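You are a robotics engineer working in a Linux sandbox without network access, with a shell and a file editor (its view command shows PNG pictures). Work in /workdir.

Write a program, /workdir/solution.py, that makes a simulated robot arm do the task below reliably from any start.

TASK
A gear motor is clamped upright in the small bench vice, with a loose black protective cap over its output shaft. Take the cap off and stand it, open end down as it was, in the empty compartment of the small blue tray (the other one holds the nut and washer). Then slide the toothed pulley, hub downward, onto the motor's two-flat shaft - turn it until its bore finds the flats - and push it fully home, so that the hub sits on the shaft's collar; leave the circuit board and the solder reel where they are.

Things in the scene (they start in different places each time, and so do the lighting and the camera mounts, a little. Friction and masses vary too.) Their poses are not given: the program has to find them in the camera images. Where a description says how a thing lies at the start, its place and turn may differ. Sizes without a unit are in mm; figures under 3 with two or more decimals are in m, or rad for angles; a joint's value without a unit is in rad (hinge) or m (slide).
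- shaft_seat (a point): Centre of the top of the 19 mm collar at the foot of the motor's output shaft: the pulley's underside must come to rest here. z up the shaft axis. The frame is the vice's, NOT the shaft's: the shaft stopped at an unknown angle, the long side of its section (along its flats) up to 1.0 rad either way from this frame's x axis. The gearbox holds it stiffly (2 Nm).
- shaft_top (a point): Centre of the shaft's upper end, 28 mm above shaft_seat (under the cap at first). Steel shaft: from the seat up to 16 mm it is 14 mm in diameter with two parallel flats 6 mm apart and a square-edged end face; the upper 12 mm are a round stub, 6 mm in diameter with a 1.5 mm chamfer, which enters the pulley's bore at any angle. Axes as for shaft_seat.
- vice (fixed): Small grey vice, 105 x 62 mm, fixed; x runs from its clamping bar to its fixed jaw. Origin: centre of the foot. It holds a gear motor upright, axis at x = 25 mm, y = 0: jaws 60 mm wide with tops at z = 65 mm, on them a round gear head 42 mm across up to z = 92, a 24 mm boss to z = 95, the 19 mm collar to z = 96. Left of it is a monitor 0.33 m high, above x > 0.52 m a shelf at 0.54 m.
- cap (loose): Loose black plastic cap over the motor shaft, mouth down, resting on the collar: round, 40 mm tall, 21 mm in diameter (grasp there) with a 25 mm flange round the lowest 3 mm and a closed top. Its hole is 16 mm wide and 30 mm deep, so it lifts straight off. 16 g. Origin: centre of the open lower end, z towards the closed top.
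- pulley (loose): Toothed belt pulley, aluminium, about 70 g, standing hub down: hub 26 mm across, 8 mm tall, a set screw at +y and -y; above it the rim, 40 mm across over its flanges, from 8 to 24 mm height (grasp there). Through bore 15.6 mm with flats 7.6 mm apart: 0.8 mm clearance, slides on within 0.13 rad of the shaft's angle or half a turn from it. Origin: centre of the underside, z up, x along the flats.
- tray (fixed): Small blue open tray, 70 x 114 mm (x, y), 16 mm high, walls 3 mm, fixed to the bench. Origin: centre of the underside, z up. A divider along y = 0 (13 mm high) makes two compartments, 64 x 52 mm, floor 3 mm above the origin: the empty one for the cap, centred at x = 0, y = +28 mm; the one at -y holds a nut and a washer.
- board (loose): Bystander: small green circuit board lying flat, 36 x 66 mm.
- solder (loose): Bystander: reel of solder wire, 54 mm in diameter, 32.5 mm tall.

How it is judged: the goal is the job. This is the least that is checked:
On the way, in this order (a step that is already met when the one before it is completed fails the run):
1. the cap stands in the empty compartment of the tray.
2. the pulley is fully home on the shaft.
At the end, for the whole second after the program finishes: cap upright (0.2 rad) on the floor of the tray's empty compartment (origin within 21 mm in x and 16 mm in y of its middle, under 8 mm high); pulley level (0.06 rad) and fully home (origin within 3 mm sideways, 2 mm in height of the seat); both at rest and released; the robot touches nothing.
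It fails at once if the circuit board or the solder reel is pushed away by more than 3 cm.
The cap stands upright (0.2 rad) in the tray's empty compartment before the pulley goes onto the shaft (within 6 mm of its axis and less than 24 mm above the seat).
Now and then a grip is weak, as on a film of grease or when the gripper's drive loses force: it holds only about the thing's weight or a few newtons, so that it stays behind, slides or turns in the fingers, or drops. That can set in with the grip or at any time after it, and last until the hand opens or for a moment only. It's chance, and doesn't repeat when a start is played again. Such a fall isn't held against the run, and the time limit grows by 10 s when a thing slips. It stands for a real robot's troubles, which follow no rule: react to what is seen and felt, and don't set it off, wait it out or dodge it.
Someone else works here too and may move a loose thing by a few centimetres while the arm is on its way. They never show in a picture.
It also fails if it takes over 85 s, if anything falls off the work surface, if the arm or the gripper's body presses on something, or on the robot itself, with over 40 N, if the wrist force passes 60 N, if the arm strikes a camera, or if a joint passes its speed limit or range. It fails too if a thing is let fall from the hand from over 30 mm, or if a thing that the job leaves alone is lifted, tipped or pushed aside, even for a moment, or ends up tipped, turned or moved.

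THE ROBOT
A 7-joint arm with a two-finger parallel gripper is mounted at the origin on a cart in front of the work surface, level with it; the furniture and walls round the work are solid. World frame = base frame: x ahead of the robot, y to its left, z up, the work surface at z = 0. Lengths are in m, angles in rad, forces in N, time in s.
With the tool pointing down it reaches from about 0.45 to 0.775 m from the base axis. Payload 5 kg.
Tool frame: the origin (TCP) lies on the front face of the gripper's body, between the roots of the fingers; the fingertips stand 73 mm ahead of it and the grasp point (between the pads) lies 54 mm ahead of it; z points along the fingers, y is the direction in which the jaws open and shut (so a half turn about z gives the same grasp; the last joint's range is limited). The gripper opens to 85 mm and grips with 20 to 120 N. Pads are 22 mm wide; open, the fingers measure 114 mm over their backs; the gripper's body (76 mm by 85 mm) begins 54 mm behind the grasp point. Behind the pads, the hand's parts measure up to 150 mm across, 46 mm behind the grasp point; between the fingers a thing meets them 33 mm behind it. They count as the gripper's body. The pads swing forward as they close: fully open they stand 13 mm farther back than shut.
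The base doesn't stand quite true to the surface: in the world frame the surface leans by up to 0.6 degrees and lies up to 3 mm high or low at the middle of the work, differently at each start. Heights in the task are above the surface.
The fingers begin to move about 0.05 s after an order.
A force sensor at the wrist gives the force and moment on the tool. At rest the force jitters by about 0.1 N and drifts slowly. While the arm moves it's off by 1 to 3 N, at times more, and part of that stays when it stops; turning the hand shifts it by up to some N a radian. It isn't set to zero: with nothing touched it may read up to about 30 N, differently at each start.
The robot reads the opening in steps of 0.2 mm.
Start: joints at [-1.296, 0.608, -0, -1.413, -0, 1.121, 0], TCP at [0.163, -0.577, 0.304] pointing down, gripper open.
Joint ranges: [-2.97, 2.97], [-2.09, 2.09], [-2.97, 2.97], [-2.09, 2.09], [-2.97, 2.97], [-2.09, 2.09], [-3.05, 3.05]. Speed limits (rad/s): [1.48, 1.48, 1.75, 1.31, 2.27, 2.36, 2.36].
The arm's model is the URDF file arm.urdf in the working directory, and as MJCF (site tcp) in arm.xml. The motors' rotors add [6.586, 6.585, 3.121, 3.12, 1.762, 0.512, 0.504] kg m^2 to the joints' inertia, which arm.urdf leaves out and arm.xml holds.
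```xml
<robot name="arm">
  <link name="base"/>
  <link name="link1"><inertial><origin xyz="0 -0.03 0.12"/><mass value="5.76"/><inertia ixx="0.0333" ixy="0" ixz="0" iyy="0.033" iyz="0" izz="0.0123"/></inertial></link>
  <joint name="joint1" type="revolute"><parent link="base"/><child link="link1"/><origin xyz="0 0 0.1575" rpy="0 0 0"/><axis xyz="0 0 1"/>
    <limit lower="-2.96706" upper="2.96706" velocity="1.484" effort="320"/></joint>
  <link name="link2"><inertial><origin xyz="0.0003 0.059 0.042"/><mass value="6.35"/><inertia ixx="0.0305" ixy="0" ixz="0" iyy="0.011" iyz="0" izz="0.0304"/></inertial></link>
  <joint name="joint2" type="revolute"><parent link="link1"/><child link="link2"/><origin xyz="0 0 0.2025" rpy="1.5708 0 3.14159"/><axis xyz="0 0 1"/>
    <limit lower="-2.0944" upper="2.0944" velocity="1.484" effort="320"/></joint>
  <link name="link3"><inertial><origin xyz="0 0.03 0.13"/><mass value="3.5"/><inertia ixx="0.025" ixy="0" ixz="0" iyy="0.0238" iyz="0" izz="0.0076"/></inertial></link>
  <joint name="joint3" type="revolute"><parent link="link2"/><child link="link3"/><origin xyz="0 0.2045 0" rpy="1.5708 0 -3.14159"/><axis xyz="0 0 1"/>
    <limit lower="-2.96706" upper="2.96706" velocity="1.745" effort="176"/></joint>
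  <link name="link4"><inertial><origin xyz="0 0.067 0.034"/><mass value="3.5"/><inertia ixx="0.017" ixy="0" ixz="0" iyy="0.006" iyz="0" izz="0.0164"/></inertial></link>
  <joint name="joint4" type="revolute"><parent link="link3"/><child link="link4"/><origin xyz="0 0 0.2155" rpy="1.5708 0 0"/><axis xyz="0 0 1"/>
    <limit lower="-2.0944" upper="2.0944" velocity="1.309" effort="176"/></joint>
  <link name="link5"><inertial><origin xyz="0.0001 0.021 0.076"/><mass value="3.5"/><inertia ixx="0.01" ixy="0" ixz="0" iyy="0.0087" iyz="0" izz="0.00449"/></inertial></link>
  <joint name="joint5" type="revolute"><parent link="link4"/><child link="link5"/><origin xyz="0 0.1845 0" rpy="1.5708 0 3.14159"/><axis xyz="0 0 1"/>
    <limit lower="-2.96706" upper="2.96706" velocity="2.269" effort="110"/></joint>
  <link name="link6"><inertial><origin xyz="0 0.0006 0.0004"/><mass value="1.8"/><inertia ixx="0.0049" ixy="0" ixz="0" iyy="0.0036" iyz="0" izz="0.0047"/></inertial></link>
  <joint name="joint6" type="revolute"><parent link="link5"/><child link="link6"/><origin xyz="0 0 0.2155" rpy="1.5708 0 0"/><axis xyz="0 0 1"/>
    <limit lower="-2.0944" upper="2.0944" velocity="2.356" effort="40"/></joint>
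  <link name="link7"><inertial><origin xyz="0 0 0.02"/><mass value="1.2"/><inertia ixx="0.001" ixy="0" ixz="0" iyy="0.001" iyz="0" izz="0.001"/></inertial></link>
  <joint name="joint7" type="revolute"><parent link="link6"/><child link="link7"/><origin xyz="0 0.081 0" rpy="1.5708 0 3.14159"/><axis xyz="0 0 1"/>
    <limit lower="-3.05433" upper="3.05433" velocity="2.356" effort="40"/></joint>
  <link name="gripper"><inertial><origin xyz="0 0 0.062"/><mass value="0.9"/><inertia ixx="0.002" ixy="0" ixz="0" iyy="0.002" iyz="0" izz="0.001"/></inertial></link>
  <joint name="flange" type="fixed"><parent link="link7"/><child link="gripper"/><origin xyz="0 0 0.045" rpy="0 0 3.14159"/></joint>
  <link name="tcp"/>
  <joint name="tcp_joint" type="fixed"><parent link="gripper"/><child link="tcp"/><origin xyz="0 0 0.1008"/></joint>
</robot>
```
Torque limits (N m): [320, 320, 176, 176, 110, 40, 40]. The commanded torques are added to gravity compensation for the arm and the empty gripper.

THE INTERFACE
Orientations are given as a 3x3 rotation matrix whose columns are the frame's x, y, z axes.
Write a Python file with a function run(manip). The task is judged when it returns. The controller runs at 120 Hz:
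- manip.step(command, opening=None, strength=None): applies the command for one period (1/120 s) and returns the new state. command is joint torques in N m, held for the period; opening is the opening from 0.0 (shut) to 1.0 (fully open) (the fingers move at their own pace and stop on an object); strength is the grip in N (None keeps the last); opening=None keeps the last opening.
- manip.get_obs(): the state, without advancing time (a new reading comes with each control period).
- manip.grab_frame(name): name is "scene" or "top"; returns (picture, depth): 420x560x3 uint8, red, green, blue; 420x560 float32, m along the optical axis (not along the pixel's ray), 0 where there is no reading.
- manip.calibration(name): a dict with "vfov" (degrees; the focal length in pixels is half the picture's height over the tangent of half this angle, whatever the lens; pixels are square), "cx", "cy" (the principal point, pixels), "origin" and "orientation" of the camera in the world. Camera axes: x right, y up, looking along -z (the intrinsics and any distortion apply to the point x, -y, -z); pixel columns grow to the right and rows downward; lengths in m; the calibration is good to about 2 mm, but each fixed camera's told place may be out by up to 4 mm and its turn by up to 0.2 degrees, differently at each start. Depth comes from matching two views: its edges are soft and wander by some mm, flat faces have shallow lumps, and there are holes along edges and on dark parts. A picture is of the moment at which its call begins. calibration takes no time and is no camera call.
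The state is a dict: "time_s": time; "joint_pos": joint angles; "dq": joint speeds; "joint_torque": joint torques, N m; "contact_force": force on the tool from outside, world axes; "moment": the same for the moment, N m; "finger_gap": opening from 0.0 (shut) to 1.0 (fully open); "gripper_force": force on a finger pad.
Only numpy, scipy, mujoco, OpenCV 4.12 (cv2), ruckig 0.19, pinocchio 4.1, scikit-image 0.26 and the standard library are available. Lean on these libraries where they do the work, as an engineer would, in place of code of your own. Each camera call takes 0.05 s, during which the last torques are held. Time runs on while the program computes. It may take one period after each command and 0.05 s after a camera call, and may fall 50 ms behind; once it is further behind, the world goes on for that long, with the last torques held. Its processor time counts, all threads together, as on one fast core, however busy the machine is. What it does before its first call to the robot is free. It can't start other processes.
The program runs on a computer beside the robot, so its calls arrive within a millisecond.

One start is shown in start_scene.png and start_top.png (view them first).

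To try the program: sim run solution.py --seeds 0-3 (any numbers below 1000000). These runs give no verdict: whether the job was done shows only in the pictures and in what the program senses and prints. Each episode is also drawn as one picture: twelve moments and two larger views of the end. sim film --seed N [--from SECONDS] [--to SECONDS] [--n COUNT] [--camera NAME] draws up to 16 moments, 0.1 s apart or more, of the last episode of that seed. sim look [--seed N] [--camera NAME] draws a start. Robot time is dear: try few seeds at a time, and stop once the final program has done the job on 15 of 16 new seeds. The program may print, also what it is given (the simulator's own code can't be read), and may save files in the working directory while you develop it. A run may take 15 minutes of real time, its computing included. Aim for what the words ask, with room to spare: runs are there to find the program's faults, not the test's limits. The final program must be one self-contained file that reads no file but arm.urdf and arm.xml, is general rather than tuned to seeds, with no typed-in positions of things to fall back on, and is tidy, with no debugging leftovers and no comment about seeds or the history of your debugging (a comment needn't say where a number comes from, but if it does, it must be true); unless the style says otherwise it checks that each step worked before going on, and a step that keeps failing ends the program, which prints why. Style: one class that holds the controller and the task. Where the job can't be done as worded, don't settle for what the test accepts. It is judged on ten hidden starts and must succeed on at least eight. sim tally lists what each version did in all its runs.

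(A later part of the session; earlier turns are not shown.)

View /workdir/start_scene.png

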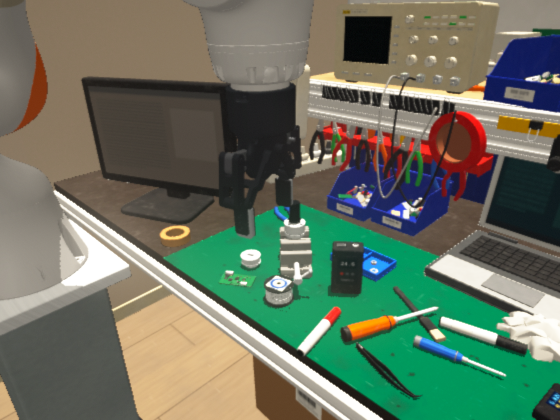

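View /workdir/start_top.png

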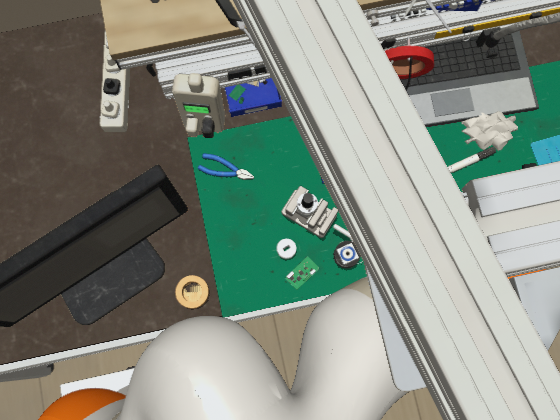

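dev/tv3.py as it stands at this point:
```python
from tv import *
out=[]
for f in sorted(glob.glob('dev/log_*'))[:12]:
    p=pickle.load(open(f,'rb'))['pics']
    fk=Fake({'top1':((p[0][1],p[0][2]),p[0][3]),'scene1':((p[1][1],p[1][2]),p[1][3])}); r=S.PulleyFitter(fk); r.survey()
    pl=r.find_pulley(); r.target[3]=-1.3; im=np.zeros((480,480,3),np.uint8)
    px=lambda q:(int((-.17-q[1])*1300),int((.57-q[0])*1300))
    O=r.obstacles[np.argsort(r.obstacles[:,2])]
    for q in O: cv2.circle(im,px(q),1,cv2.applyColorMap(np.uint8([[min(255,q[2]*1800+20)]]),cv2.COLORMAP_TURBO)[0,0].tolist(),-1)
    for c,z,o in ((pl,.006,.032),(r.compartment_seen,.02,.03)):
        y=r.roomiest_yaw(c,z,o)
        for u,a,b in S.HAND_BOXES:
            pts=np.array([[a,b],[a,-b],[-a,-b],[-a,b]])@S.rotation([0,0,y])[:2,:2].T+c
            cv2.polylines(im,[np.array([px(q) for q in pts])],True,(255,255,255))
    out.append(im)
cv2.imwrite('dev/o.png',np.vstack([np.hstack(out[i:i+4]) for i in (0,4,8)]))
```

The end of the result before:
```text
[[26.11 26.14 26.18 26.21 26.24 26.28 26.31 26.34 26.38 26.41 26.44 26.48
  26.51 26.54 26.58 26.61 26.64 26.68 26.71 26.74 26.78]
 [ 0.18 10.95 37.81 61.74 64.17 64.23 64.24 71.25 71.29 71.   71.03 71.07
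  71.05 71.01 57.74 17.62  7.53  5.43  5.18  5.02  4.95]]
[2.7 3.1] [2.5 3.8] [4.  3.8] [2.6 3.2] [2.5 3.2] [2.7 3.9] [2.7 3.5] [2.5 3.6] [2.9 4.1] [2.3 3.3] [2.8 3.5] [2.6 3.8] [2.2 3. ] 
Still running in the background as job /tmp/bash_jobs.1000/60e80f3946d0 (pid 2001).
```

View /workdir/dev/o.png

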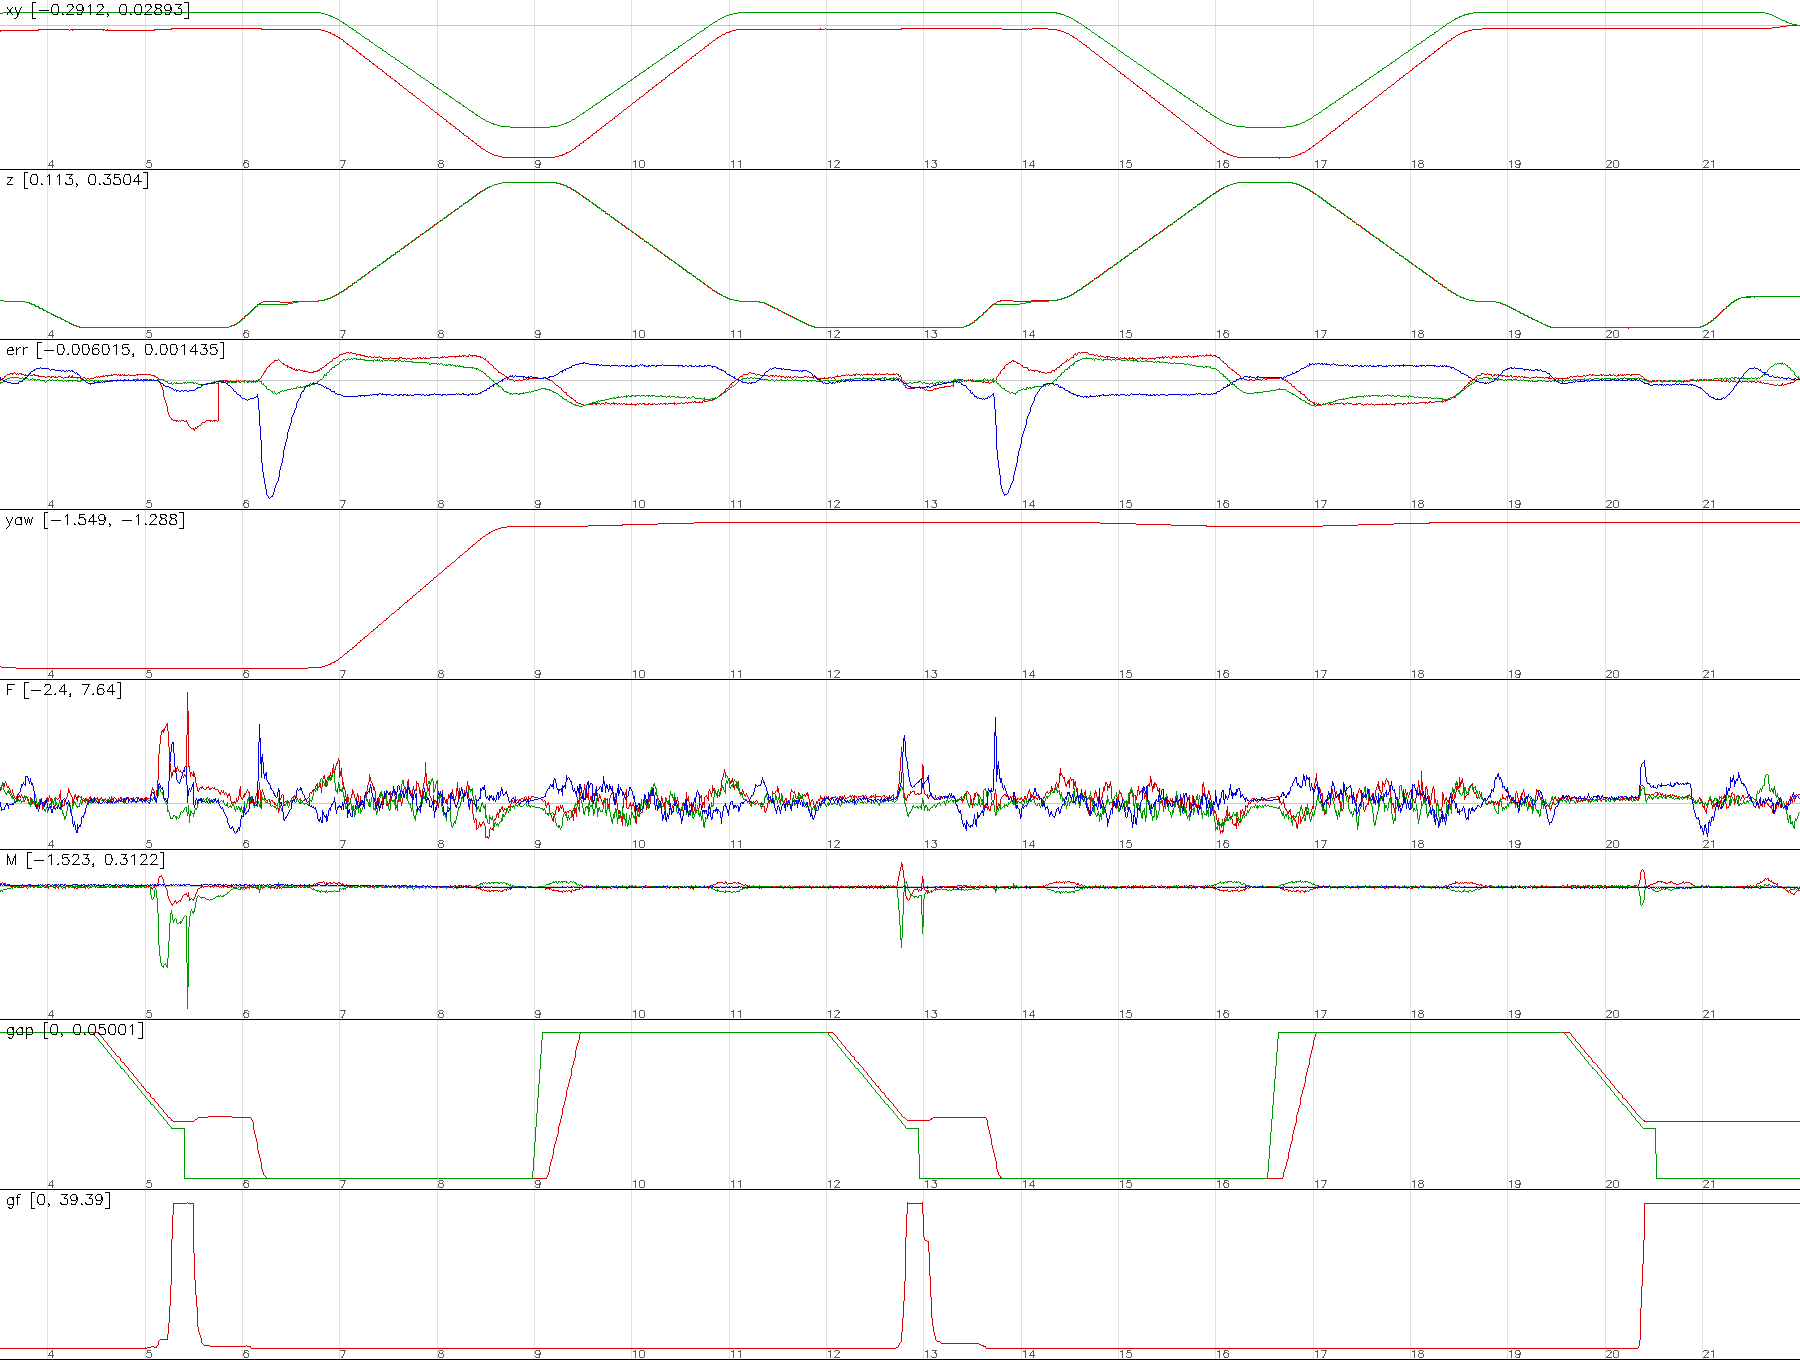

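```bash
J=/tmp/bash_jobs.1000/60e80f3946d0; cat $J/rc $J/stderr; ps aux | grep -E 'python|sim' | grep -v grep | head; cd /workdir; ls -la dev | tail -40; grep -n "flat\b\|0.6 \* self\|guard=18" solution.py
```

```text
total 196064
drwxr-xr-x 2 agent agent     4096 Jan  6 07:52 .
drwxr-xr-x 4 agent agent     4096 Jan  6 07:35 ..
-rw-r--r-- 1 agent agent   114217 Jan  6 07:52 d.png
-rw-r--r-- 1 agent agent      252 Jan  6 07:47 ed.py
-rw-r--r-- 1 agent agent 12510019 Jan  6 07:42 log_100547.pkl
-rw-r--r-- 1 agent agent  9285809 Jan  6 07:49 log_108718.pkl
-rw-r--r-- 1 agent agent  9233609 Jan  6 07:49 log_109811.pkl
-rw-r--r-- 1 agent agent  9231009 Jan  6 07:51 log_112071.pkl
-rw-r--r-- 1 agent agent 12568775 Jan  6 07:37 log_112431.pkl
-rw-r--r-- 1 agent agent 19495639 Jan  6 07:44 log_124323.pkl
-rw-r--r-- 1 agent agent 12538819 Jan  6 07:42 log_125876.pkl
-rw-r--r-- 1 agent agent  9250609 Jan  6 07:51 log_86399.pkl
-rw-r--r-- 1 agent agent  9236009 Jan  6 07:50 log_86669.pkl
-rw-r--r-- 1 agent agent  9229209 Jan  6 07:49 log_90274.pkl
-rw-r--r-- 1 agent agent  9252009 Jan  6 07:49 log_93789.pkl
-rw-r--r-- 1 agent agent  9316409 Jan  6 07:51 log_95781.pkl
-rw-r--r-- 1 agent agent 12577619 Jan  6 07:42 log_96484.pkl
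-rw-r--r-- 1 agent agent   203372 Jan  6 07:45 o.png
-rw-r--r-- 1 agent agent  3293630 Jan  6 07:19 p0.pkl
-rw-r--r-- 1 agent agent  6806741 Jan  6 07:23 p1_0_2803383.pkl
-rw-r--r-- 1 agent agent  6646219 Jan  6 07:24 p1_1_2803383.pkl
-rw-r--r-- 1 agent agent  6646219 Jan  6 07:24 p1_2_2803383.pkl
-rw-r--r-- 1 agent agent  6646219 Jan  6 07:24 p1_3_2803383.pkl
-rw-r--r-- 1 agent agent  6646219 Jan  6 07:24 p1_4_2803383.pkl
-rw-r--r-- 1 agent agent  6646219 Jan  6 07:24 p1_5_2803383.pkl
-rw-r--r-- 1 agent agent  6646219 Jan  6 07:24 p1_6_2803383.pkl
-rw-r--r-- 1 agent agent  6646219 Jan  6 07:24 p1_7_2803383.pkl
-rw-r--r-- 1 agent agent      468 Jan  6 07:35 pl.py
-rw-r--r-- 1 agent agent      218 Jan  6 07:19 probe0.py
-rw-r--r-- 1 agent agent     1775 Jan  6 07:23 probe1.py
-rw-r--r-- 1 agent agent      714 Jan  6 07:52 scan.py
-rw-r--r-- 1 agent agent      495 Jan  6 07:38 tr.py
-rw-r--r-- 1 agent agent     1464 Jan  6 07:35 tv.py
-rw-r--r-- 1 agent agent      869 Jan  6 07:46 tv2.py
-rw-r--r-- 1 agent agent      942 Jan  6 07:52 tv3.py
-rw-r--r-- 1 agent agent     1875 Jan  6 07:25 util.py
-rw-r--r-- 1 agent agent     1976 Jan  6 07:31 v.py
-rw-r--r-- 1 agent agent     1606 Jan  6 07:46 wrap.py
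177:        return self.load_width is not None and self.obs["gripper_force"] < 0.6 * self.strength
198:             guard=18.0, stiffness=STIFF, give_up=None):
355:            flat = eye[:2] + (part - eye)[:, :2] * ((z - eye[2]) / (part[:, 2:] - eye[2]))
356:            outline = cv2.convexHull(np.round((flat / PIXEL + half) * 16).astype(np.int32))
477:        flat = top.points[~top.colours["green"] & (top.points[..., 2] < 0.025)]
478:        flat = flat[np.all(np.abs(flat[:, :2] - centre) < reach - 0.01, axis=1)]
479:        flat[:, 2] = 0.012              # too low to show in depth, but not of the mat's colour
480:        clouds = [flat]
cat: /tmp/bash_jobs.1000/60e80f3946d0/rc: No such file or directory
```

```bash
kill -- -$(cat /tmp/bash_jobs.1000/60e80f3946d0/pid); cd /workdir/dev; python - <<'E'
import cv2,numpy as np,time
t=time.time()
for i in range(20): cv2.applyColorMap(np.uint8([[5]]),cv2.COLORMAP_TURBO)
print('applyColorMap ms',(time.time()-t)*50)
s=open('tv3.py').read()
s=s.replace("cv2.applyColorMap(np.uint8([[min(255,q[2]*1800+20)]]),cv2.COLORMAP_TURBO)[0,0].tolist()","LUT[int(min(255,q[2]*1800+20))]").replace("out=[]","out=[];LUT=cv2.applyColorMap(np.arange(256,dtype=np.uint8)[None],cv2.COLORMAP_TURBO)[0].tolist()")
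s=s.replace("r.survey()","t=time.time();r.survey();print('survey %.2f'%(time.time()-t),len(r.obstacles))")
open('tv3.py','w').write(s)
E
time timeout 120 python tv3.py; wc ../solution.py; cat ../solution.py
```

View /workdir/dev/o.png

```text
applyColorMap ms 20.659935474395752
survey 1.03 40735
survey 0.98 54844
survey 0.96 39629
survey 0.80 42382
survey 0.87 47480
survey 0.88 48806
survey 1.03 37838
survey 1.05 47113
survey 1.03 38588
survey 0.81 38890
survey 1.02 46667
survey 0.78 45858
  795  4141 36938 ../solution.py
"""Take the cap off the gear motor, stand it in the tray and fit the pulley on the shaft.

Things are found by matching their silhouettes in both cameras. The shaft is then gauged by
touch, and the pulley is fitted under Cartesian impedance control.

A pose is (x, y, z, yaw, pitch) of the point between the shut fingertips; pitch is about the
axis along which the jaws move. Units are m, rad, N and s.
"""
from types import SimpleNamespace

import cv2
import mujoco
import numpy as np
import ruckig

DT = 1 / 120

# Hand
TIP = 0.073                     # fingertips ahead of the TCP
STROKE = 0.085
WRIST = 0.300                   # wrist centre behind the fingertips
MIN_WRIST_RADIUS = 0.425        # any nearer to the base and the elbow meets its limit
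YAW_RANGE = 2.8                 # either way from the arm's own bearing
# Boxes round the hand: underside above the fingertips, half width across and along the jaws.
HAND_BOXES = ((0.000, 0.014, 0.046), (0.030, 0.022, 0.062), (0.050, 0.022, 0.076),
              (0.070, 0.044, 0.076))

# Things
SEAT_Z, SHOULDER, SHAFT_LENGTH, STUB_WIDTH = 0.096, 0.016, 0.028, 0.006
CAP_WIDTH, CAP_HEIGHT, CAP_GRIP_Z = 0.021, 0.040, 0.017
PULLEY_WIDTH, PULLEY_HEIGHT, PULLEY_GRIP_Z = 0.040, 0.024, 0.006
TRAY_SIZE, TRAY_FLOOR, COMPARTMENT_Y = (0.070, 0.114, 0.016), 0.003, 0.028

# Stiffness across the jaws, along them, vertically (N/m) and in yaw (N m/rad).
STIFF = (4000, 4000, 4000, 100)
CENTRING = (4000, 0, 4000, 100)
PRESSING = (4000, 4000, 1500, 100)
YIELDING = (500, 500, 1500, 100)
TURNING = (6000, 6000, 1500, 10)
SLIDING = (1500, 1500, 1500, 1)
TILT_STIFFNESS = 250
MIN_DAMPING = 12.0              # 1/s, for modes with little or no stiffness

PIXEL = 0.001                   # cell size of the rectified pictures
ATTEMPTS = 4


def rotation(vector):
    return cv2.Rodrigues(np.asarray(vector, float))[0]


def direction(angle):
    return np.array([np.cos(angle), np.sin(angle)])


def bearing(point):
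    return np.arctan2(point[1], point[0])


def cylinder(diameter, bottom, top):
    rim = diameter / 2 * direction(np.linspace(0, 2 * np.pi, 32, endpoint=False)).T
    return np.array([(x, y, z) for x, y in rim for z in (bottom, top)])


def box(size, yaw):
    corners = np.array([(x, y, z) for x in (-.5, .5) for y in (-.5, .5) for z in (0, 1)])
    return (corners * size) @ rotation([0, 0, yaw]).T


def cap_shape(z):
    """A shape is a list of convex parts, each given by its corners."""
    return [cylinder(CAP_WIDTH, z, z + CAP_HEIGHT), cylinder(0.025, z, z + 0.003)]


def lying_cap_shape(yaw):
    body = cylinder(0.022, -CAP_HEIGHT / 2, CAP_HEIGHT / 2)
    return [body @ (rotation([0, 0, yaw]) @ rotation([0, np.pi / 2, 0])).T + [0, 0, 0.012]]


def pulley_shape():
    return [cylinder(0.026, 0, 0.008), cylinder(PULLEY_WIDTH, 0.008, PULLEY_HEIGHT)]


def upturned_pulley_shape():
    return [part * [1, 1, -1] + [0, 0, PULLEY_HEIGHT] for part in pulley_shape()]


class PulleyFitter:
    """The arm's controller, its vision and the task."""

    def __init__(self, manip):
        cv2.setNumThreads(1)
        self.model = mujoco.MjModel.from_xml_path("arm.xml")
        self.model.opt.gravity[:] = 0
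        self.model.site("tcp").pos[2] += TIP
        self.data = mujoco.MjData(self.model)
        self.manip = manip
        self.sense(manip.get_obs())
        self.target = np.r_[self.tip, bearing(self.axes[:, 0]), 0.0]
        self.lookout = self.target + [0, 0, 0.12, 0, 0]
        self.stiffness = STIFF
        self.opening, self.strength = STROKE, 40.0
        self.load_width = None          # width of the thing in the fingers

        self.views = {}
        self.camera_shift = {"top": np.zeros(3), "scene": np.zeros(3)}
        self.work_area = None
        self.obstacles = None
        self.offset = np.zeros(2)       # from places as seen to places as felt
        self.bench_z = 0.0
        self.black_at_start = {}
        self.motor_seen = self.compartment_seen = None
        self.shaft_axis = None

    # ------------------------------------------------------------------ control

    def sense(self, obs):
        self.obs = obs
        self.data.qpos[:], self.data.qvel[:] = obs["joint_pos"], obs["dq"]
        mujoco.mj_forward(self.model, self.data)
        self.tip = self.data.site_xpos[0].copy()
        self.axes = self.data.site_xmat[0].reshape(3, 3).copy()
        self.jacobian = np.zeros((6, 7))
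        mujoco.mj_jacSite(self.model, self.data, self.jacobian[:3], self.jacobian[3:], 0)
        self.twist = self.jacobian @ self.data.qvel
        self.gap = obs["finger_gap"] * STROKE

    @staticmethod
    def lean(point):
        """Rotation vector that keeps the wrist far enough from the base."""
        angle = max(0.0, MIN_WRIST_RADIUS - np.hypot(*point[:2])) / WRIST
        return angle * np.r_[direction(bearing(point) + np.pi / 2), 0]

    def step(self, velocity=np.zeros(5), acceleration=np.zeros(5)):
        """One period of impedance control towards self.target, every mode well damped."""
        heading = rotation([0, 0, self.target[3]])
        wanted = (rotation(self.lean(self.target)) @ heading @ rotation([0, self.target[4], 0])
                  @ np.diag([1.0, -1, -1]))
        error = np.r_[self.target[:3] - self.tip, cv2.Rodrigues(wanted @ self.axes.T)[0][:, 0]]
        to_twist = np.zeros((6, 5))
        to_twist[:3, :3], to_twist[5, 3], to_twist[3:, 4] = np.eye(3), 1, heading[:, 1]
        spring = np.diag([0, 0, 0, TILT_STIFFNESS, TILT_STIFFNESS, self.stiffness[3]]) * 1.0
        spring[:3, :3] = heading @ np.diag(self.stiffness[:3]) @ heading.T

        jac, q, dq = self.jacobian, self.data.qpos, self.data.qvel
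        mass, jac_dot = np.zeros((7, 7)), np.zeros((6, 7))
        mujoco.mj_fullM(self.model, self.data, mass)
        mujoco.mj_jacDot(self.model, self.data, jac_dot[:3], jac_dot[3:], self.tip,
                         self.model.site_bodyid[0])
        mobility = np.linalg.solve(mass, jac.T)
        inertia = np.linalg.inv(jac @ mobility)
        root = np.linalg.cholesky(inertia)
        inverse_root = np.linalg.inv(root)
        squares, modes = np.linalg.eigh(inverse_root @ spring @ inverse_root.T)
        rates = np.maximum(1.8 * np.sqrt(np.abs(squares)), MIN_DAMPING)
        damper = (root @ modes * rates) @ (root @ modes).T
        wrench = (spring @ error + damper @ (to_twist @ velocity - self.twist)
                  + inertia @ (to_twist @ acceleration - jac_dot @ dq))

        posture = -20 * dq
        posture[2] -= 200 * q[2]        # keeps the elbow upright
        null_space = np.eye(7) - jac.T @ inertia @ mobility.T
        self.command(jac.T @ wrench + null_space @ mass @ posture + self.data.qfrc_bias)

    def command(self, torque):
        self.sense(self.manip.step(torque, opening=self.opening / STROKE, strength=self.strength))

    def wait(self, duration):
        for _ in range(round(duration / DT)):
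            self.step()

    def stop_here(self):
        self.target[:3] = self.tip
        self.wait(0.2)

    def grip_weak(self):
        return self.load_width is not None and self.obs["gripper_force"] < 0.6 * self.strength

    def load_lost(self):
        return self.load_width is not None and self.gap < self.load_width / 2

    def path(self, goal, speed, turn_rate):
        """Yield the pose, velocity and acceleration of a smooth straight move to goal."""
        start, span = self.target.copy(), goal - self.target
        length = max(np.linalg.norm(span[:3]), 1e-5)
        turn = max(np.linalg.norm(span[3:]), 1e-5)
        motion, profile = ruckig.InputParameter(1), ruckig.Trajectory(1)
        motion.target_position = [1.0]
        motion.max_velocity = [min(speed / length, turn_rate / turn)]
        motion.max_acceleration = [min(0.8 / length, 5.0 / turn)]
        motion.max_jerk = [min(6.0 / length, 40.0 / turn)]
        ruckig.Ruckig(1).calculate(motion, profile)
        for time in np.arange(DT, profile.duration + DT, DT):
            (s,), (rate,), (change,) = profile.at_time(min(time, profile.duration))
            yield start + s * span, rate * span, change * span

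    def move(self, xy=None, z=None, yaw=None, pitch=None, speed=0.25, turn_rate=1.5,
             guard=18.0, stiffness=STIFF, give_up=None):
        """Move in a straight line. False if something is in the way or give_up() says so."""
        give_up = give_up or self.load_lost
        goal = self.target.copy()
        for index, value in ((slice(2), xy), (2, z), (3, yaw), (4, pitch)):
            if value is not None:
                goal[index] = value
        self.stiffness = stiffness
        tare = np.array(self.obs["contact_force"])
        for self.target, velocity, acceleration in self.path(goal, speed, turn_rate):
            self.step(velocity, acceleration)
            if np.linalg.norm(self.obs["contact_force"] - tare) > guard or give_up():
                self.stop_here()
                return False
        return True

    def rise(self, z):
        """Go straight up, away from whatever is being touched."""
        self.move(z=max(z, self.tip[2]), speed=0.2, guard=35.0)

    def travel(self, xy, z, yaw):
        """Go to a place above the work, never lower on the way than at its ends."""
        if not self.move(xy, z, yaw, 0.0):
            raise RuntimeError("the hand met something on its way")

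    def push_step(self, floor, force, speed):
        """One period of sinking at speed, towards floor, with no more than force."""
        lowest = max(floor, self.tip[2] - force / self.stiffness[2])
        sinking = self.target[2] - speed * DT > lowest
        self.target[2] = self.target[2] - speed * DT if sinking else lowest
        return np.array([0, 0, -speed * sinking, 0, 0])

    def press(self, floor, force, speed=0.02, stiffness=PRESSING):
        """Sink until the hand rests on something (True) or has come down to floor (False)."""
        self.stiffness = stiffness
        heights = []
        for _ in range(round(6.0 / DT)):
            velocity = self.push_step(floor, force, speed)
            self.step(velocity)
            heights.append(self.tip[2])
            at_rest = len(heights) > 30 and np.ptp(heights[-20:]) < 0.0002 and not velocity.any()
            if at_rest or self.load_lost():
                break
        return self.tip[2] - floor > 0.0012

    def open_to(self, width, speed=0.12):
        self.load_width = None
        self.opening = self.gap
        while self.opening != width:
            change = width - self.opening
            self.opening = width if abs(change) < speed * DT else (
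                self.opening + np.sign(change) * speed * DT)
            self.step()
        self.wait(0.12)

    def grip(self, width, strength, centring=False):
        """Close gently on a thing of this width, afresh if the grip is weak. True if it holds.

        With centring the arm gives way until a fixed thing is midway between the fingers.
        """
        self.strength = strength
        for _ in range(ATTEMPTS):
            self.stiffness = CENTRING if centring else STIFF
            self.open_to(width - 0.004, speed=0.04)
            self.opening, self.load_width = 0.0, width
            self.wait(0.35)
            if centring:
                self.target[:2] = self.tip[:2]
            self.stiffness = STIFF
            fits = width - 0.0045 < self.gap < width + 0.0015
            if fits and not self.grip_weak():
                return True
            self.release(width + 0.02)
            if not fits:
                break
            print("The grip is weak: gripping again.")
        return False

    def lift(self, z, stiffness=STIFF):
        """Lift the load; if the grip fails on the way, put it back and return False."""
        start_z, width = self.tip[2], self.load_width
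        if self.move(z=z, speed=0.2, stiffness=stiffness, give_up=self.grip_weak):
            return True
        if not self.load_lost():
            self.set_down(start_z, width, stiffness[:2] + PRESSING[2:])
        return False

    def set_down(self, z, width, stiffness=PRESSING):
        """Lower the load until it lands, with the fingertips near z, and let go. True if it did."""
        if self.tip[2] > z + 0.026:
            self.move(z=z + 0.026, speed=0.15, guard=8.0)
        landed = not self.load_lost() and self.press(z - 0.012, 4.0, stiffness=stiffness)
        self.release(width + 0.02)
        return landed

    def release(self, width):
        self.target[:3] = self.tip
        self.wait(0.1)
        self.open_to(width, speed=0.07)

    # ------------------------------------------------------------------- vision

    def look(self, names=("top", "scene")):
        """Take pictures, with the arm at rest and no torque to be held meanwhile."""
        self.wait(0.15)
        self.command(np.zeros(7))
        for name in names:
            picture, depth = self.manip.grab_frame(name)
            view = self.views[name] = self.make_view(picture, depth, self.manip.calibration(name))
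            black = view.colours["black"]
            known = self.black_at_start.setdefault(
                name, cv2.dilate(black.astype(np.uint8), np.ones((3, 3))) > 0)
            view.colours["newly black"] = black & ~known
        self.sense(self.manip.get_obs())

    @staticmethod
    def make_view(picture, depth, calibration):
        rows, columns = depth.shape
        focal = rows / 2 / np.tan(np.radians(calibration["vfov"]) / 2)
        intrinsics = np.array([[focal, 0, calibration["cx"]], [0, focal, calibration["cy"]],
                               [0, 0, 1]])
        projection = intrinsics @ np.diag([1, -1, -1]) @ np.array(calibration["orientation"]).T
        origin = np.array(calibration["origin"])
        v, u = np.mgrid[:rows, :columns].astype(np.float32)
        points = cv2.transform(cv2.merge([u * depth, v * depth, depth]),
                               np.c_[np.linalg.inv(projection), origin])
        points[depth == 0] = np.nan
        hue, saturation, value = cv2.split(cv2.cvtColor(picture, cv2.COLOR_RGB2HSV))
        chroma = saturation / np.float32(255) * value
        colours = {"green": (hue > 70) & (hue < 88) & (saturation > 110),
                   "blue": (hue > 96) & (hue < 113) & (saturation > 120) & (value > 60),
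                   "metal": (saturation < 75) & (value > 85),
                   "black": (value < 80) & (chroma < 17)}
        return SimpleNamespace(projection=projection, origin=origin, depth=depth, points=points,
                               colours=colours, red=picture[..., 0])

    def rectify(self, name, image, corner, size, z):
        """Resample a camera's image on the plane at height z: columns along x, rows along y."""
< truncated lines 350-484 >
...es = [xy + side * COMPARTMENT_Y * direction(yaw + np.pi / 2) for side in (1, -1)]
        self.compartment_seen = max(centres, key=emptiness)

    def map_obstacles(self):
        """Points on whatever stands on the bench, without the false ones at edges in depth."""
        top = self.views["top"]
        centre, reach = self.work_area
        flat = top.points[~top.colours["green"] & (top.points[..., 2] < 0.025)]
        flat = flat[np.all(np.abs(flat[:, :2] - centre) < reach - 0.01, axis=1)]
        flat[:, 2] = 0.012              # too low to show in depth, but not of the mat's colour
        clouds = [flat]
        for name, jump in (("top", 0.12), ("scene", 0.025)):
            view = self.views[name]
            smooth = cv2.morphologyEx(view.depth, cv2.MORPH_GRADIENT, np.ones((3, 3))) < jump
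            z = view.points[..., 2]
            clouds.append(view.points[smooth & (z > 0.025) & (z < 0.2)] + self.camera_shift[name])
        self.obstacles = np.vstack(clouds)

    def roomiest_yaw(self, xy, z, own_radius):
        """The yaw that leaves the hand most room with its fingertips at a place as seen."""
        points = self.obstacles - np.r_[xy, z]
        distance = np.hypot(points[:, 0], points[:, 1])
        points = points[(distance > own_radius) & (distance < 0.12)]

        def room(yaw):
            local = np.abs(points[:, :2] @ rotation([0, 0, yaw])[:2, :2])
            gaps = np.full(len(points), 0.03)
            for underside, *extent in HAND_BOXES:
                outside = np.c_[local - extent, underside - points[:, 2]]
                gaps = np.minimum(gaps, np.linalg.norm(np.maximum(outside, 0), axis=1))
            return -np.sum((0.03 - gaps) ** 3) * 1e6 - 0.1 * abs(yaw - self.target[3])

        return max(bearing(xy) + np.linspace(-np.pi / 2, np.pi / 2, 25), key=room)

    # --------------------------------------------------------------------- task

    def safe_z(self):
        """A height at which the empty fingers clear the capped motor."""
        return self.bench_z + SEAT_Z + CAP_HEIGHT + 0.02

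    def withdraw(self):
        """Go where neither camera's view is blocked, and look."""
        self.load_width = None
        self.rise(self.safe_z())
        self.travel(self.lookout[:2], self.lookout[2], self.lookout[3])
        self.look()
        self.map_obstacles()

    def carry_fault(self, thing):
        if self.load_lost():
            return f"the {thing} slipped out of the fingers"
        raise RuntimeError(f"the hand met something while carrying the {thing}")

    def repeat(self, job, attempt):
        """Each attempt returns what went wrong, or None."""
        for _ in range(ATTEMPTS):
            fault = attempt()
            if fault is None:
                return
            print(f"Trying to {job}: {fault}.")
        raise RuntimeError(f"could not {job}: {fault}")

    def move_cap(self, seen, base_z):
        """Carry the cap from where it stands to the tray."""
        on_motor = base_z > TRAY_SIZE[2]
        grip_z = self.bench_z + base_z + CAP_GRIP_Z
        place_z = self.bench_z + TRAY_FLOOR + CAP_GRIP_Z
        place_yaw = self.roomiest_yaw(self.compartment_seen, place_z, 0.03)
        yaw = place_yaw if on_motor else self.roomiest_yaw(seen, grip_z, 0.03)
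        self.opening = 0.05
        self.travel(seen + self.offset, self.safe_z(), yaw)
        if not self.move(z=grip_z, speed=0.08, guard=8.0):
            return "the fingers met something beside the cap"
        if not self.grip(CAP_WIDTH, 40.0, centring=on_motor):
            return "the fingers did not get a hold of the cap"
        if on_motor:
            self.offset = self.tip[:2] - seen

        # The cap clears the shaft even if it has slid down to the fingertips, and comes down
        # over the last stretch, which keeps the wrist below the shelf.
        goal = self.compartment_seen + self.offset
        way = self.tip[:2] - goal
        distance = np.linalg.norm(way)
        clear_z = self.bench_z + SEAT_Z + SHAFT_LENGTH + CAP_HEIGHT
        if distance < 0.06 and not on_motor:
            clear_z = place_z + 0.035
        if not self.lift(clear_z, YIELDING):
            return "the grip on the cap failed while lifting"
        if not (self.move(goal + way * min(0.7, 0.09 / distance), yaw=place_yaw)
                and self.move(goal, min(clear_z, place_z + 0.08))):
            return self.carry_fault("cap")
        if not self.set_down(place_z, CAP_WIDTH):
            return "the cap did not meet the tray's floor"
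        return None if self.feel_cap_standing() else "the cap does not stand in the tray"

    def feel_cap_standing(self):
        """Touch the top of the cap that has just been let go."""
        top_z = self.bench_z + TRAY_FLOOR + CAP_HEIGHT
        self.rise(top_z + 0.011)
        self.open_to(0.0)
        self.press(top_z - 0.011, 2.5, speed=0.015)
        standing = abs(self.tip[2] - top_z) < 0.008
        self.rise(self.safe_z() - 0.04)
        return standing

    def try_cap(self):
        fault = self.move_cap(*self.find_cap())
        if fault:
            self.withdraw()
        return fault

    def gauge_shaft(self):
        """Feel for the shaft's top, then pinch its round stub from two sides to find its axis."""
        top_z = self.bench_z + SEAT_Z + SHAFT_LENGTH
        xy = self.motor_seen + self.offset
        yaw = self.target[3]
        across = yaw - np.sign(yaw - bearing(xy)) * np.pi / 2
        self.opening = 0.0
        self.travel(xy, top_z + 0.02, across)
        self.move(z=top_z + 0.009)
        if not self.press(top_z - 0.011, 4.0):
            return "the fingertips missed the shaft's top"
        top_z = self.tip[2]
        self.rise(top_z + 0.003)
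        self.open_to(0.03)
        if not self.move(z=top_z - 0.009, speed=0.05, guard=8.0):
            return "the fingers met something beside the shaft"
        for turn in (across, yaw):
            self.move(yaw=turn)
            if not self.grip(STUB_WIDTH, 25.0, centring=True):
                return "the fingers did not close on the shaft's stub"
            axis = self.tip[:2]
            self.release(0.022)
        self.shaft_axis = axis
        self.offset = axis - self.motor_seen
        self.bench_z = top_z - SEAT_Z - SHAFT_LENGTH
        return None

    def try_gauging(self):
        fault = self.gauge_shaft()
        self.rise(self.safe_z())
        return fault

    def pick_pulley(self, seen):
        """Grip the pulley on the bench, unless it is moved while the arm is on its way."""
        def sight():
            return self.match(["scene"], "metal", [pulley_shape()], seen, 0.02)

        grip_z = self.bench_z + PULLEY_GRIP_Z
        score, before, _ = sight()
        self.opening = 0.062
        self.travel(seen + self.offset, self.safe_z(), self.roomiest_yaw(seen, grip_z, 0.032))
        if not self.move(z=grip_z + 0.055, speed=0.15, guard=8.0):
            return "the hand met something above the pulley"
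        self.look(["scene"])
        new_score, after, _ = sight()
        if new_score < 0.6 * score or np.linalg.norm(after - before) > 0.004:
            return "the pulley has been moved"
        if not self.move(z=grip_z, speed=0.05, guard=8.0):
            return "the fingers met something beside the pulley"
        if not self.grip(PULLEY_WIDTH, 70.0):
            return "the fingers did not get a hold of the pulley"
        return None

    def tip_z_for(self, level):
        """Height of the fingertips with the gripped pulley's underside at level above the seat."""
        return self.bench_z + SEAT_Z + level + PULLEY_GRIP_Z

    def turning_start(self):
        """The nearest yaw from which the wrist has a good half turn before it."""
        turn = self.target[3] - bearing(self.shaft_axis)
        room = np.copysign(max(abs(turn), np.pi + 0.4 - YAW_RANGE), turn)
        return bearing(self.shaft_axis) + room

    def lower_over_stub(self):
        """Lower the bore over the stub, searching if the pulley lands on top. True if it sank."""
        floor = self.tip_z_for(SHOULDER + 0.003)
        if not self.press(floor, 5.0, stiffness=YIELDING):
            return True
        # The fingers have centred the pulley along the jaws, so the search is across them.
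        self.stiffness = (1500, 4000, 1500, 100)
        landed_z = self.tip[2]
        for time in np.arange(0, 3.0, DT):
            slide = 0.003 * time * np.sin(np.pi * time)
            self.target[:2] = self.shaft_axis + slide * direction(self.target[3])
            self.step(self.push_step(floor, 3.0, 0.03))
            if self.tip[2] < landed_z - 0.0015 or self.load_lost():
                break
        self.target[:2] = self.tip[:2]
        if not self.press(floor, 5.0, stiffness=YIELDING):
            return True
        self.move(z=self.tip[2] + 0.002, guard=35.0, stiffness=YIELDING)
        return False

    def feel_play(self, angle, reach):
        """Push the pulley both ways against the stub, stop in the middle and return the play."""
        start, along, stops = self.tip[:2], direction(angle), []
        for side in (1, -1):
            self.move(start + side * reach * along, speed=0.03, guard=35.0, stiffness=YIELDING)
            self.wait(0.15)
            stops.append(self.tip[:2])
        self.target[:2] = self.tip[:2]
        self.move(np.mean(stops, axis=0), speed=0.05, guard=35.0)
        self.wait(0.05)
        return (stops[0] - stops[1]) @ along

    def fit_pulley(self, seen):
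        """Take the pulley from the bench and leave it on the shaft, as far down as it will go."""
        bore = self.bore_angle(seen)
        fault = self.pick_pulley(seen)
        if fault:
            return fault
        source = self.target.copy()
        pitch = self.lean(source)[:2] @ direction(source[3] + np.pi / 2)
        # High enough to pass over the shaft even if the pulley has slid down to the fingertips.
        clear_z = self.tip_z_for(SHAFT_LENGTH + PULLEY_HEIGHT - PULLEY_GRIP_Z)
        if not self.lift(clear_z):
            return "the grip on the pulley failed while lifting"
        if not self.move(self.shaft_axis, yaw=self.turning_start(), pitch=pitch, speed=0.2):
            return self.carry_fault("pulley")
        sank = self.lower_over_stub()
        if self.load_lost():
            return self.carry_fault("pulley")

        bore += self.target[3] - source[3]
        if (not self.grip_weak() and self.feel_play(bore, 0.011) < 0.013
                and self.feel_play(bore + np.pi / 2, 0.005) < 0.004):
            self.turn_onto_flats()
        elif sank:
            self.release(0.06)
        else:
            if self.lift(clear_z) and self.move(source[:2], yaw=source[3], pitch=0.0, speed=0.2):
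                self.set_down(source[2], PULLEY_WIDTH)
            return "the bore did not find the shaft"
        return None

    def regrip_on_shaft(self, level):
        """Centre a pulley that rests on the shaft by gripping it from two sides in turn."""
        self.rise(self.tip[2] + 0.004)
        self.open_to(0.06)
        second = self.turning_start()
        first = second - np.sign(second - bearing(self.shaft_axis)) * np.pi / 2
        if not (self.move(self.shaft_axis, yaw=first)
                and self.move(z=self.tip_z_for(level + 0.001), speed=0.05, guard=8.0)):
            return "the fingers met something beside the pulley"
        if self.grip(PULLEY_WIDTH, 30.0):
            self.release(0.052)
        self.move(self.shaft_axis, yaw=second)
        if not self.grip(PULLEY_WIDTH, 70.0):
            return "the fingers did not get a hold of the pulley"
        return None

    def turn_onto_flats(self):
        """Rest the pulley on the shaft's shoulder, turn it until it sinks and let go."""
        axis, centre, yaw = self.shaft_axis, self.target[:2].copy(), self.target[3]
        floor = self.tip_z_for(-0.004)
        self.press(floor, 4.5, stiffness=TURNING)
        shoulder_z = self.tip[2]
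        if shoulder_z > self.tip_z_for(SHOULDER - 0.005):
            rate = -0.55 * np.sign(yaw - bearing(axis))
            for turn in np.arange(0, np.pi + 0.3, abs(rate) * DT) * np.sign(rate):
                self.target[3] = yaw + turn
                self.target[:2] = axis + rotation([0, 0, turn])[:2, :2] @ (centre - axis)
                self.step(self.push_step(floor, 4.5, 0.03) + [0, 0, 0, rate, 0])
                if self.tip[2] < shoulder_z - 0.001 or self.grip_weak():
                    break
        if not self.grip_weak():
            self.press(floor, 12.0, stiffness=SLIDING)
        self.target[3] += (bearing(self.axes[:, 0]) - self.target[3] + np.pi) % (2 * np.pi) - np.pi
        self.release(0.055)

    def push_home(self):
        """Press on the pulley's top with the fingertips. Returns its height above the seat."""
        home_z = self.bench_z + SEAT_Z + PULLEY_HEIGHT
        self.rise(home_z + SHOULDER + 0.008)
        self.opening = 0.02
        self.travel(self.shaft_axis, home_z + SHOULDER + 0.008, self.target[3])
        self.wait(0.3)
        if not self.press(home_z - 0.012, 10.0):
            raise RuntimeError("the pulley is neither on the bench nor on the shaft")
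        return self.tip[2] - home_z

    def try_pulley(self):
        """Fit the pulley if it is on the bench; if it is not, try_seating will feel for it."""
        seen = self.find_pulley()
        if seen is None:
            return None
        shapes = [pulley_shape(), upturned_pulley_shape()]
        upright, upturned = (self.match(self.views, "metal", [shape], seen, 0.006)[0]
                             for shape in shapes)
        if upturned > upright:
            raise RuntimeError("the pulley has fallen hub upward")
        fault = self.fit_pulley(seen)
        if fault:
            self.withdraw()
        return fault

    def try_seating(self):
        level = self.push_home()
        if abs(level) > 0.0012:
            print(f"The pulley stands {level * 1000:.1f} mm above the collar: turning it again.")
            fault = self.regrip_on_shaft(level)
            if fault:
                return fault
            self.turn_onto_flats()
            level = self.push_home()
        return None if abs(level) <= 0.0012 else "it does not go down to the collar"

    def run(self):
        self.travel(self.lookout[:2], self.lookout[2], self.lookout[3])
        self.survey()
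        self.repeat("stand the cap in the tray", self.try_cap)
        self.repeat("gauge the shaft", self.try_gauging)
        self.repeat("put the pulley on the shaft", self.try_pulley)
        self.repeat("push the pulley home", self.try_seating)
        self.withdraw()
        if self.cap_seen_missing():
            self.repeat("put the cap back in the tray", self.try_cap)
        print("Done: the cap is in the tray and the pulley is home.")


def run(manip):
    try:
        PulleyFitter(manip).run()
    except RuntimeError as reason:
        print(f"Stopped: {reason}.")

real	0m15.530s
user	0m14.989s
sys	0m0.810s
```

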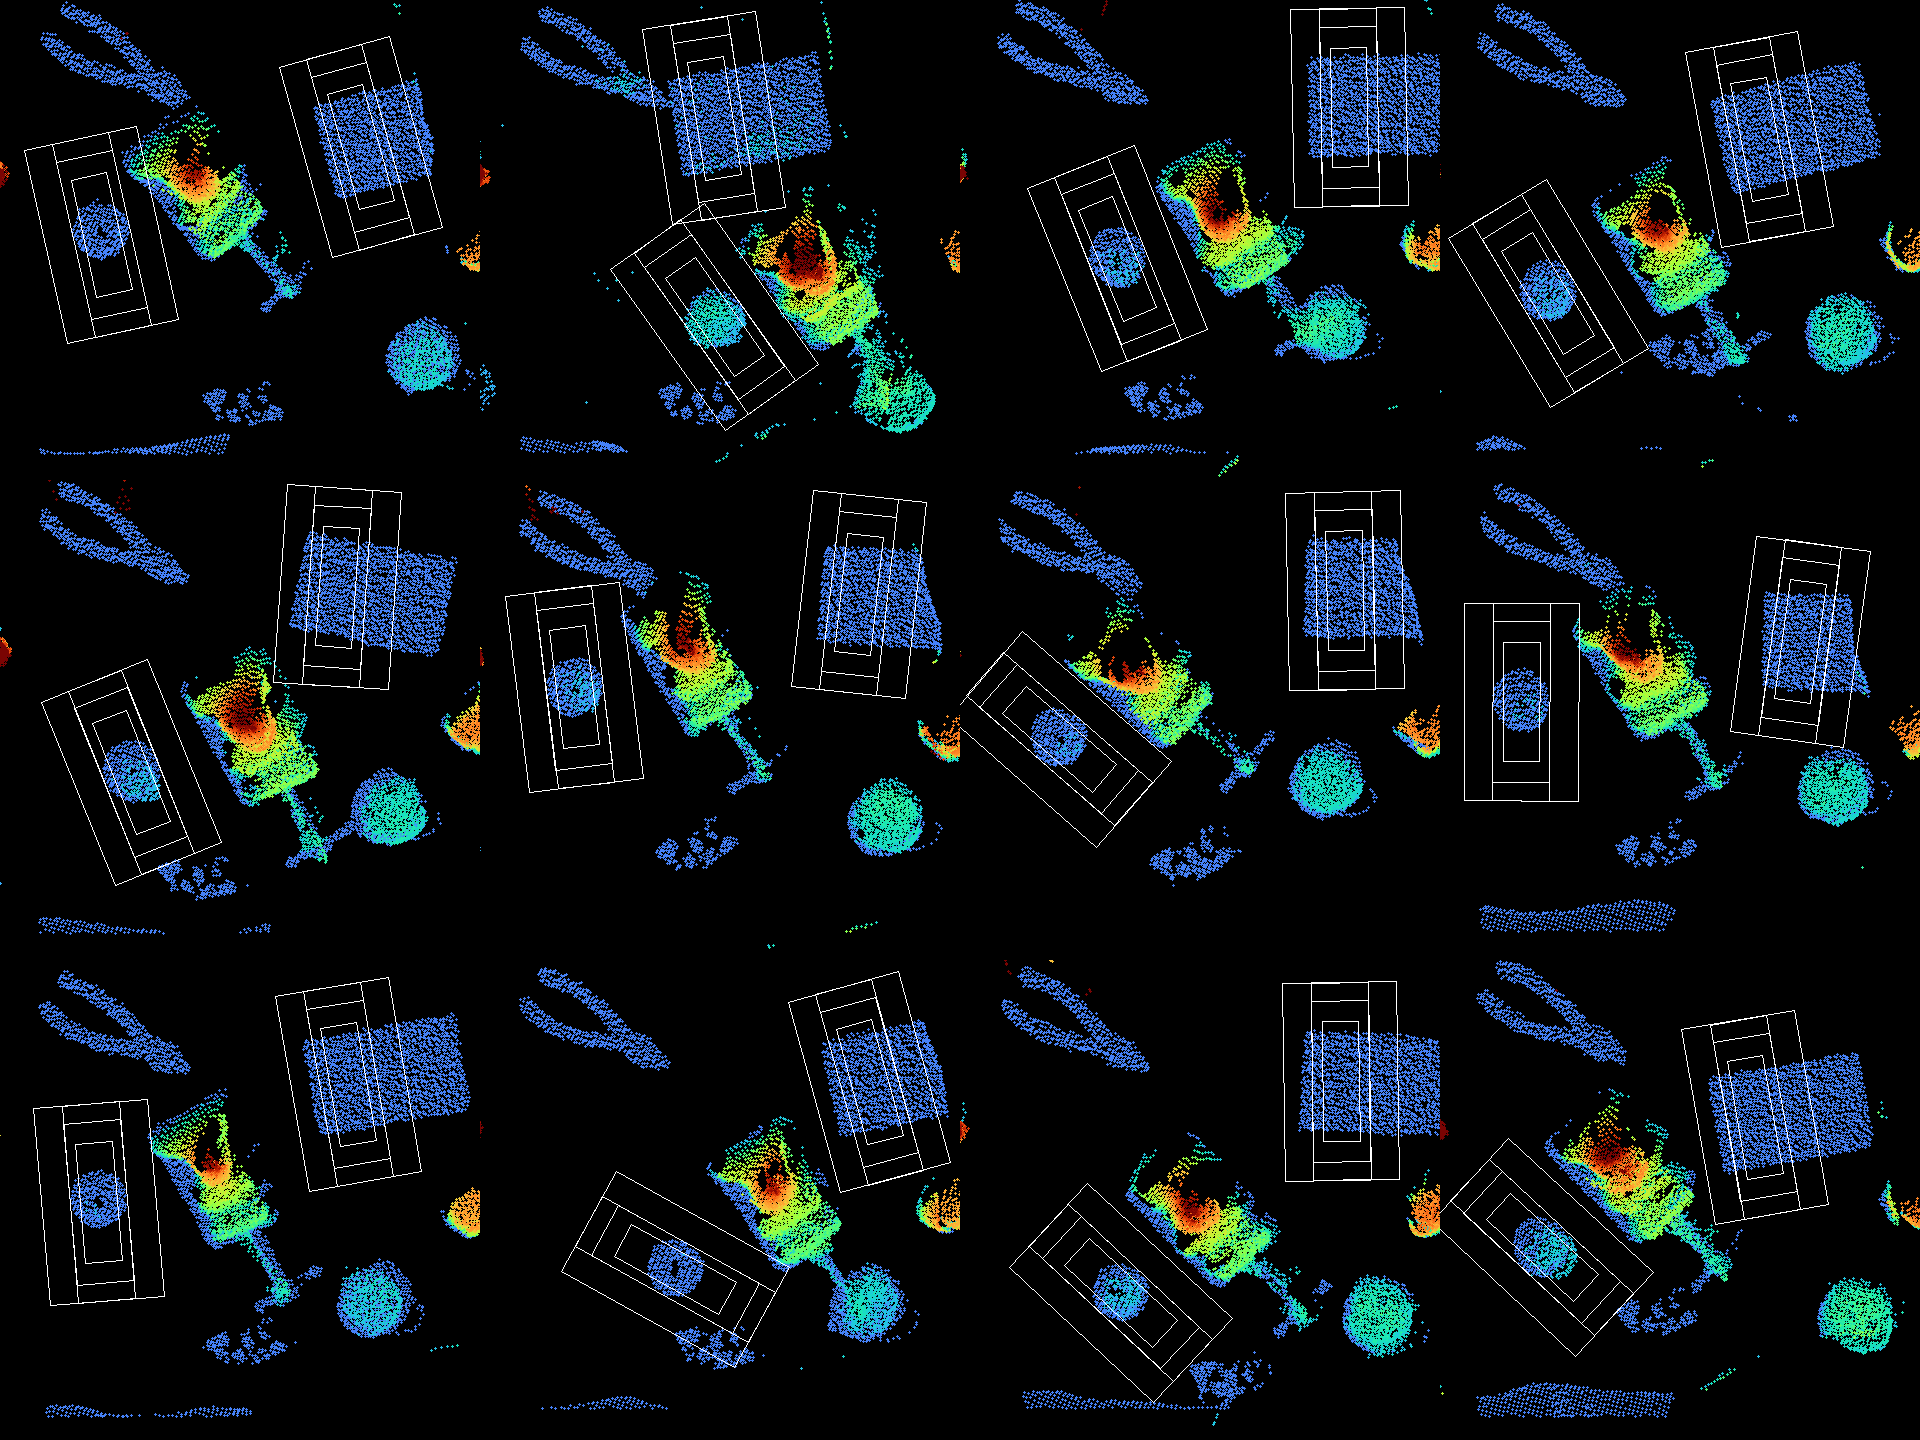

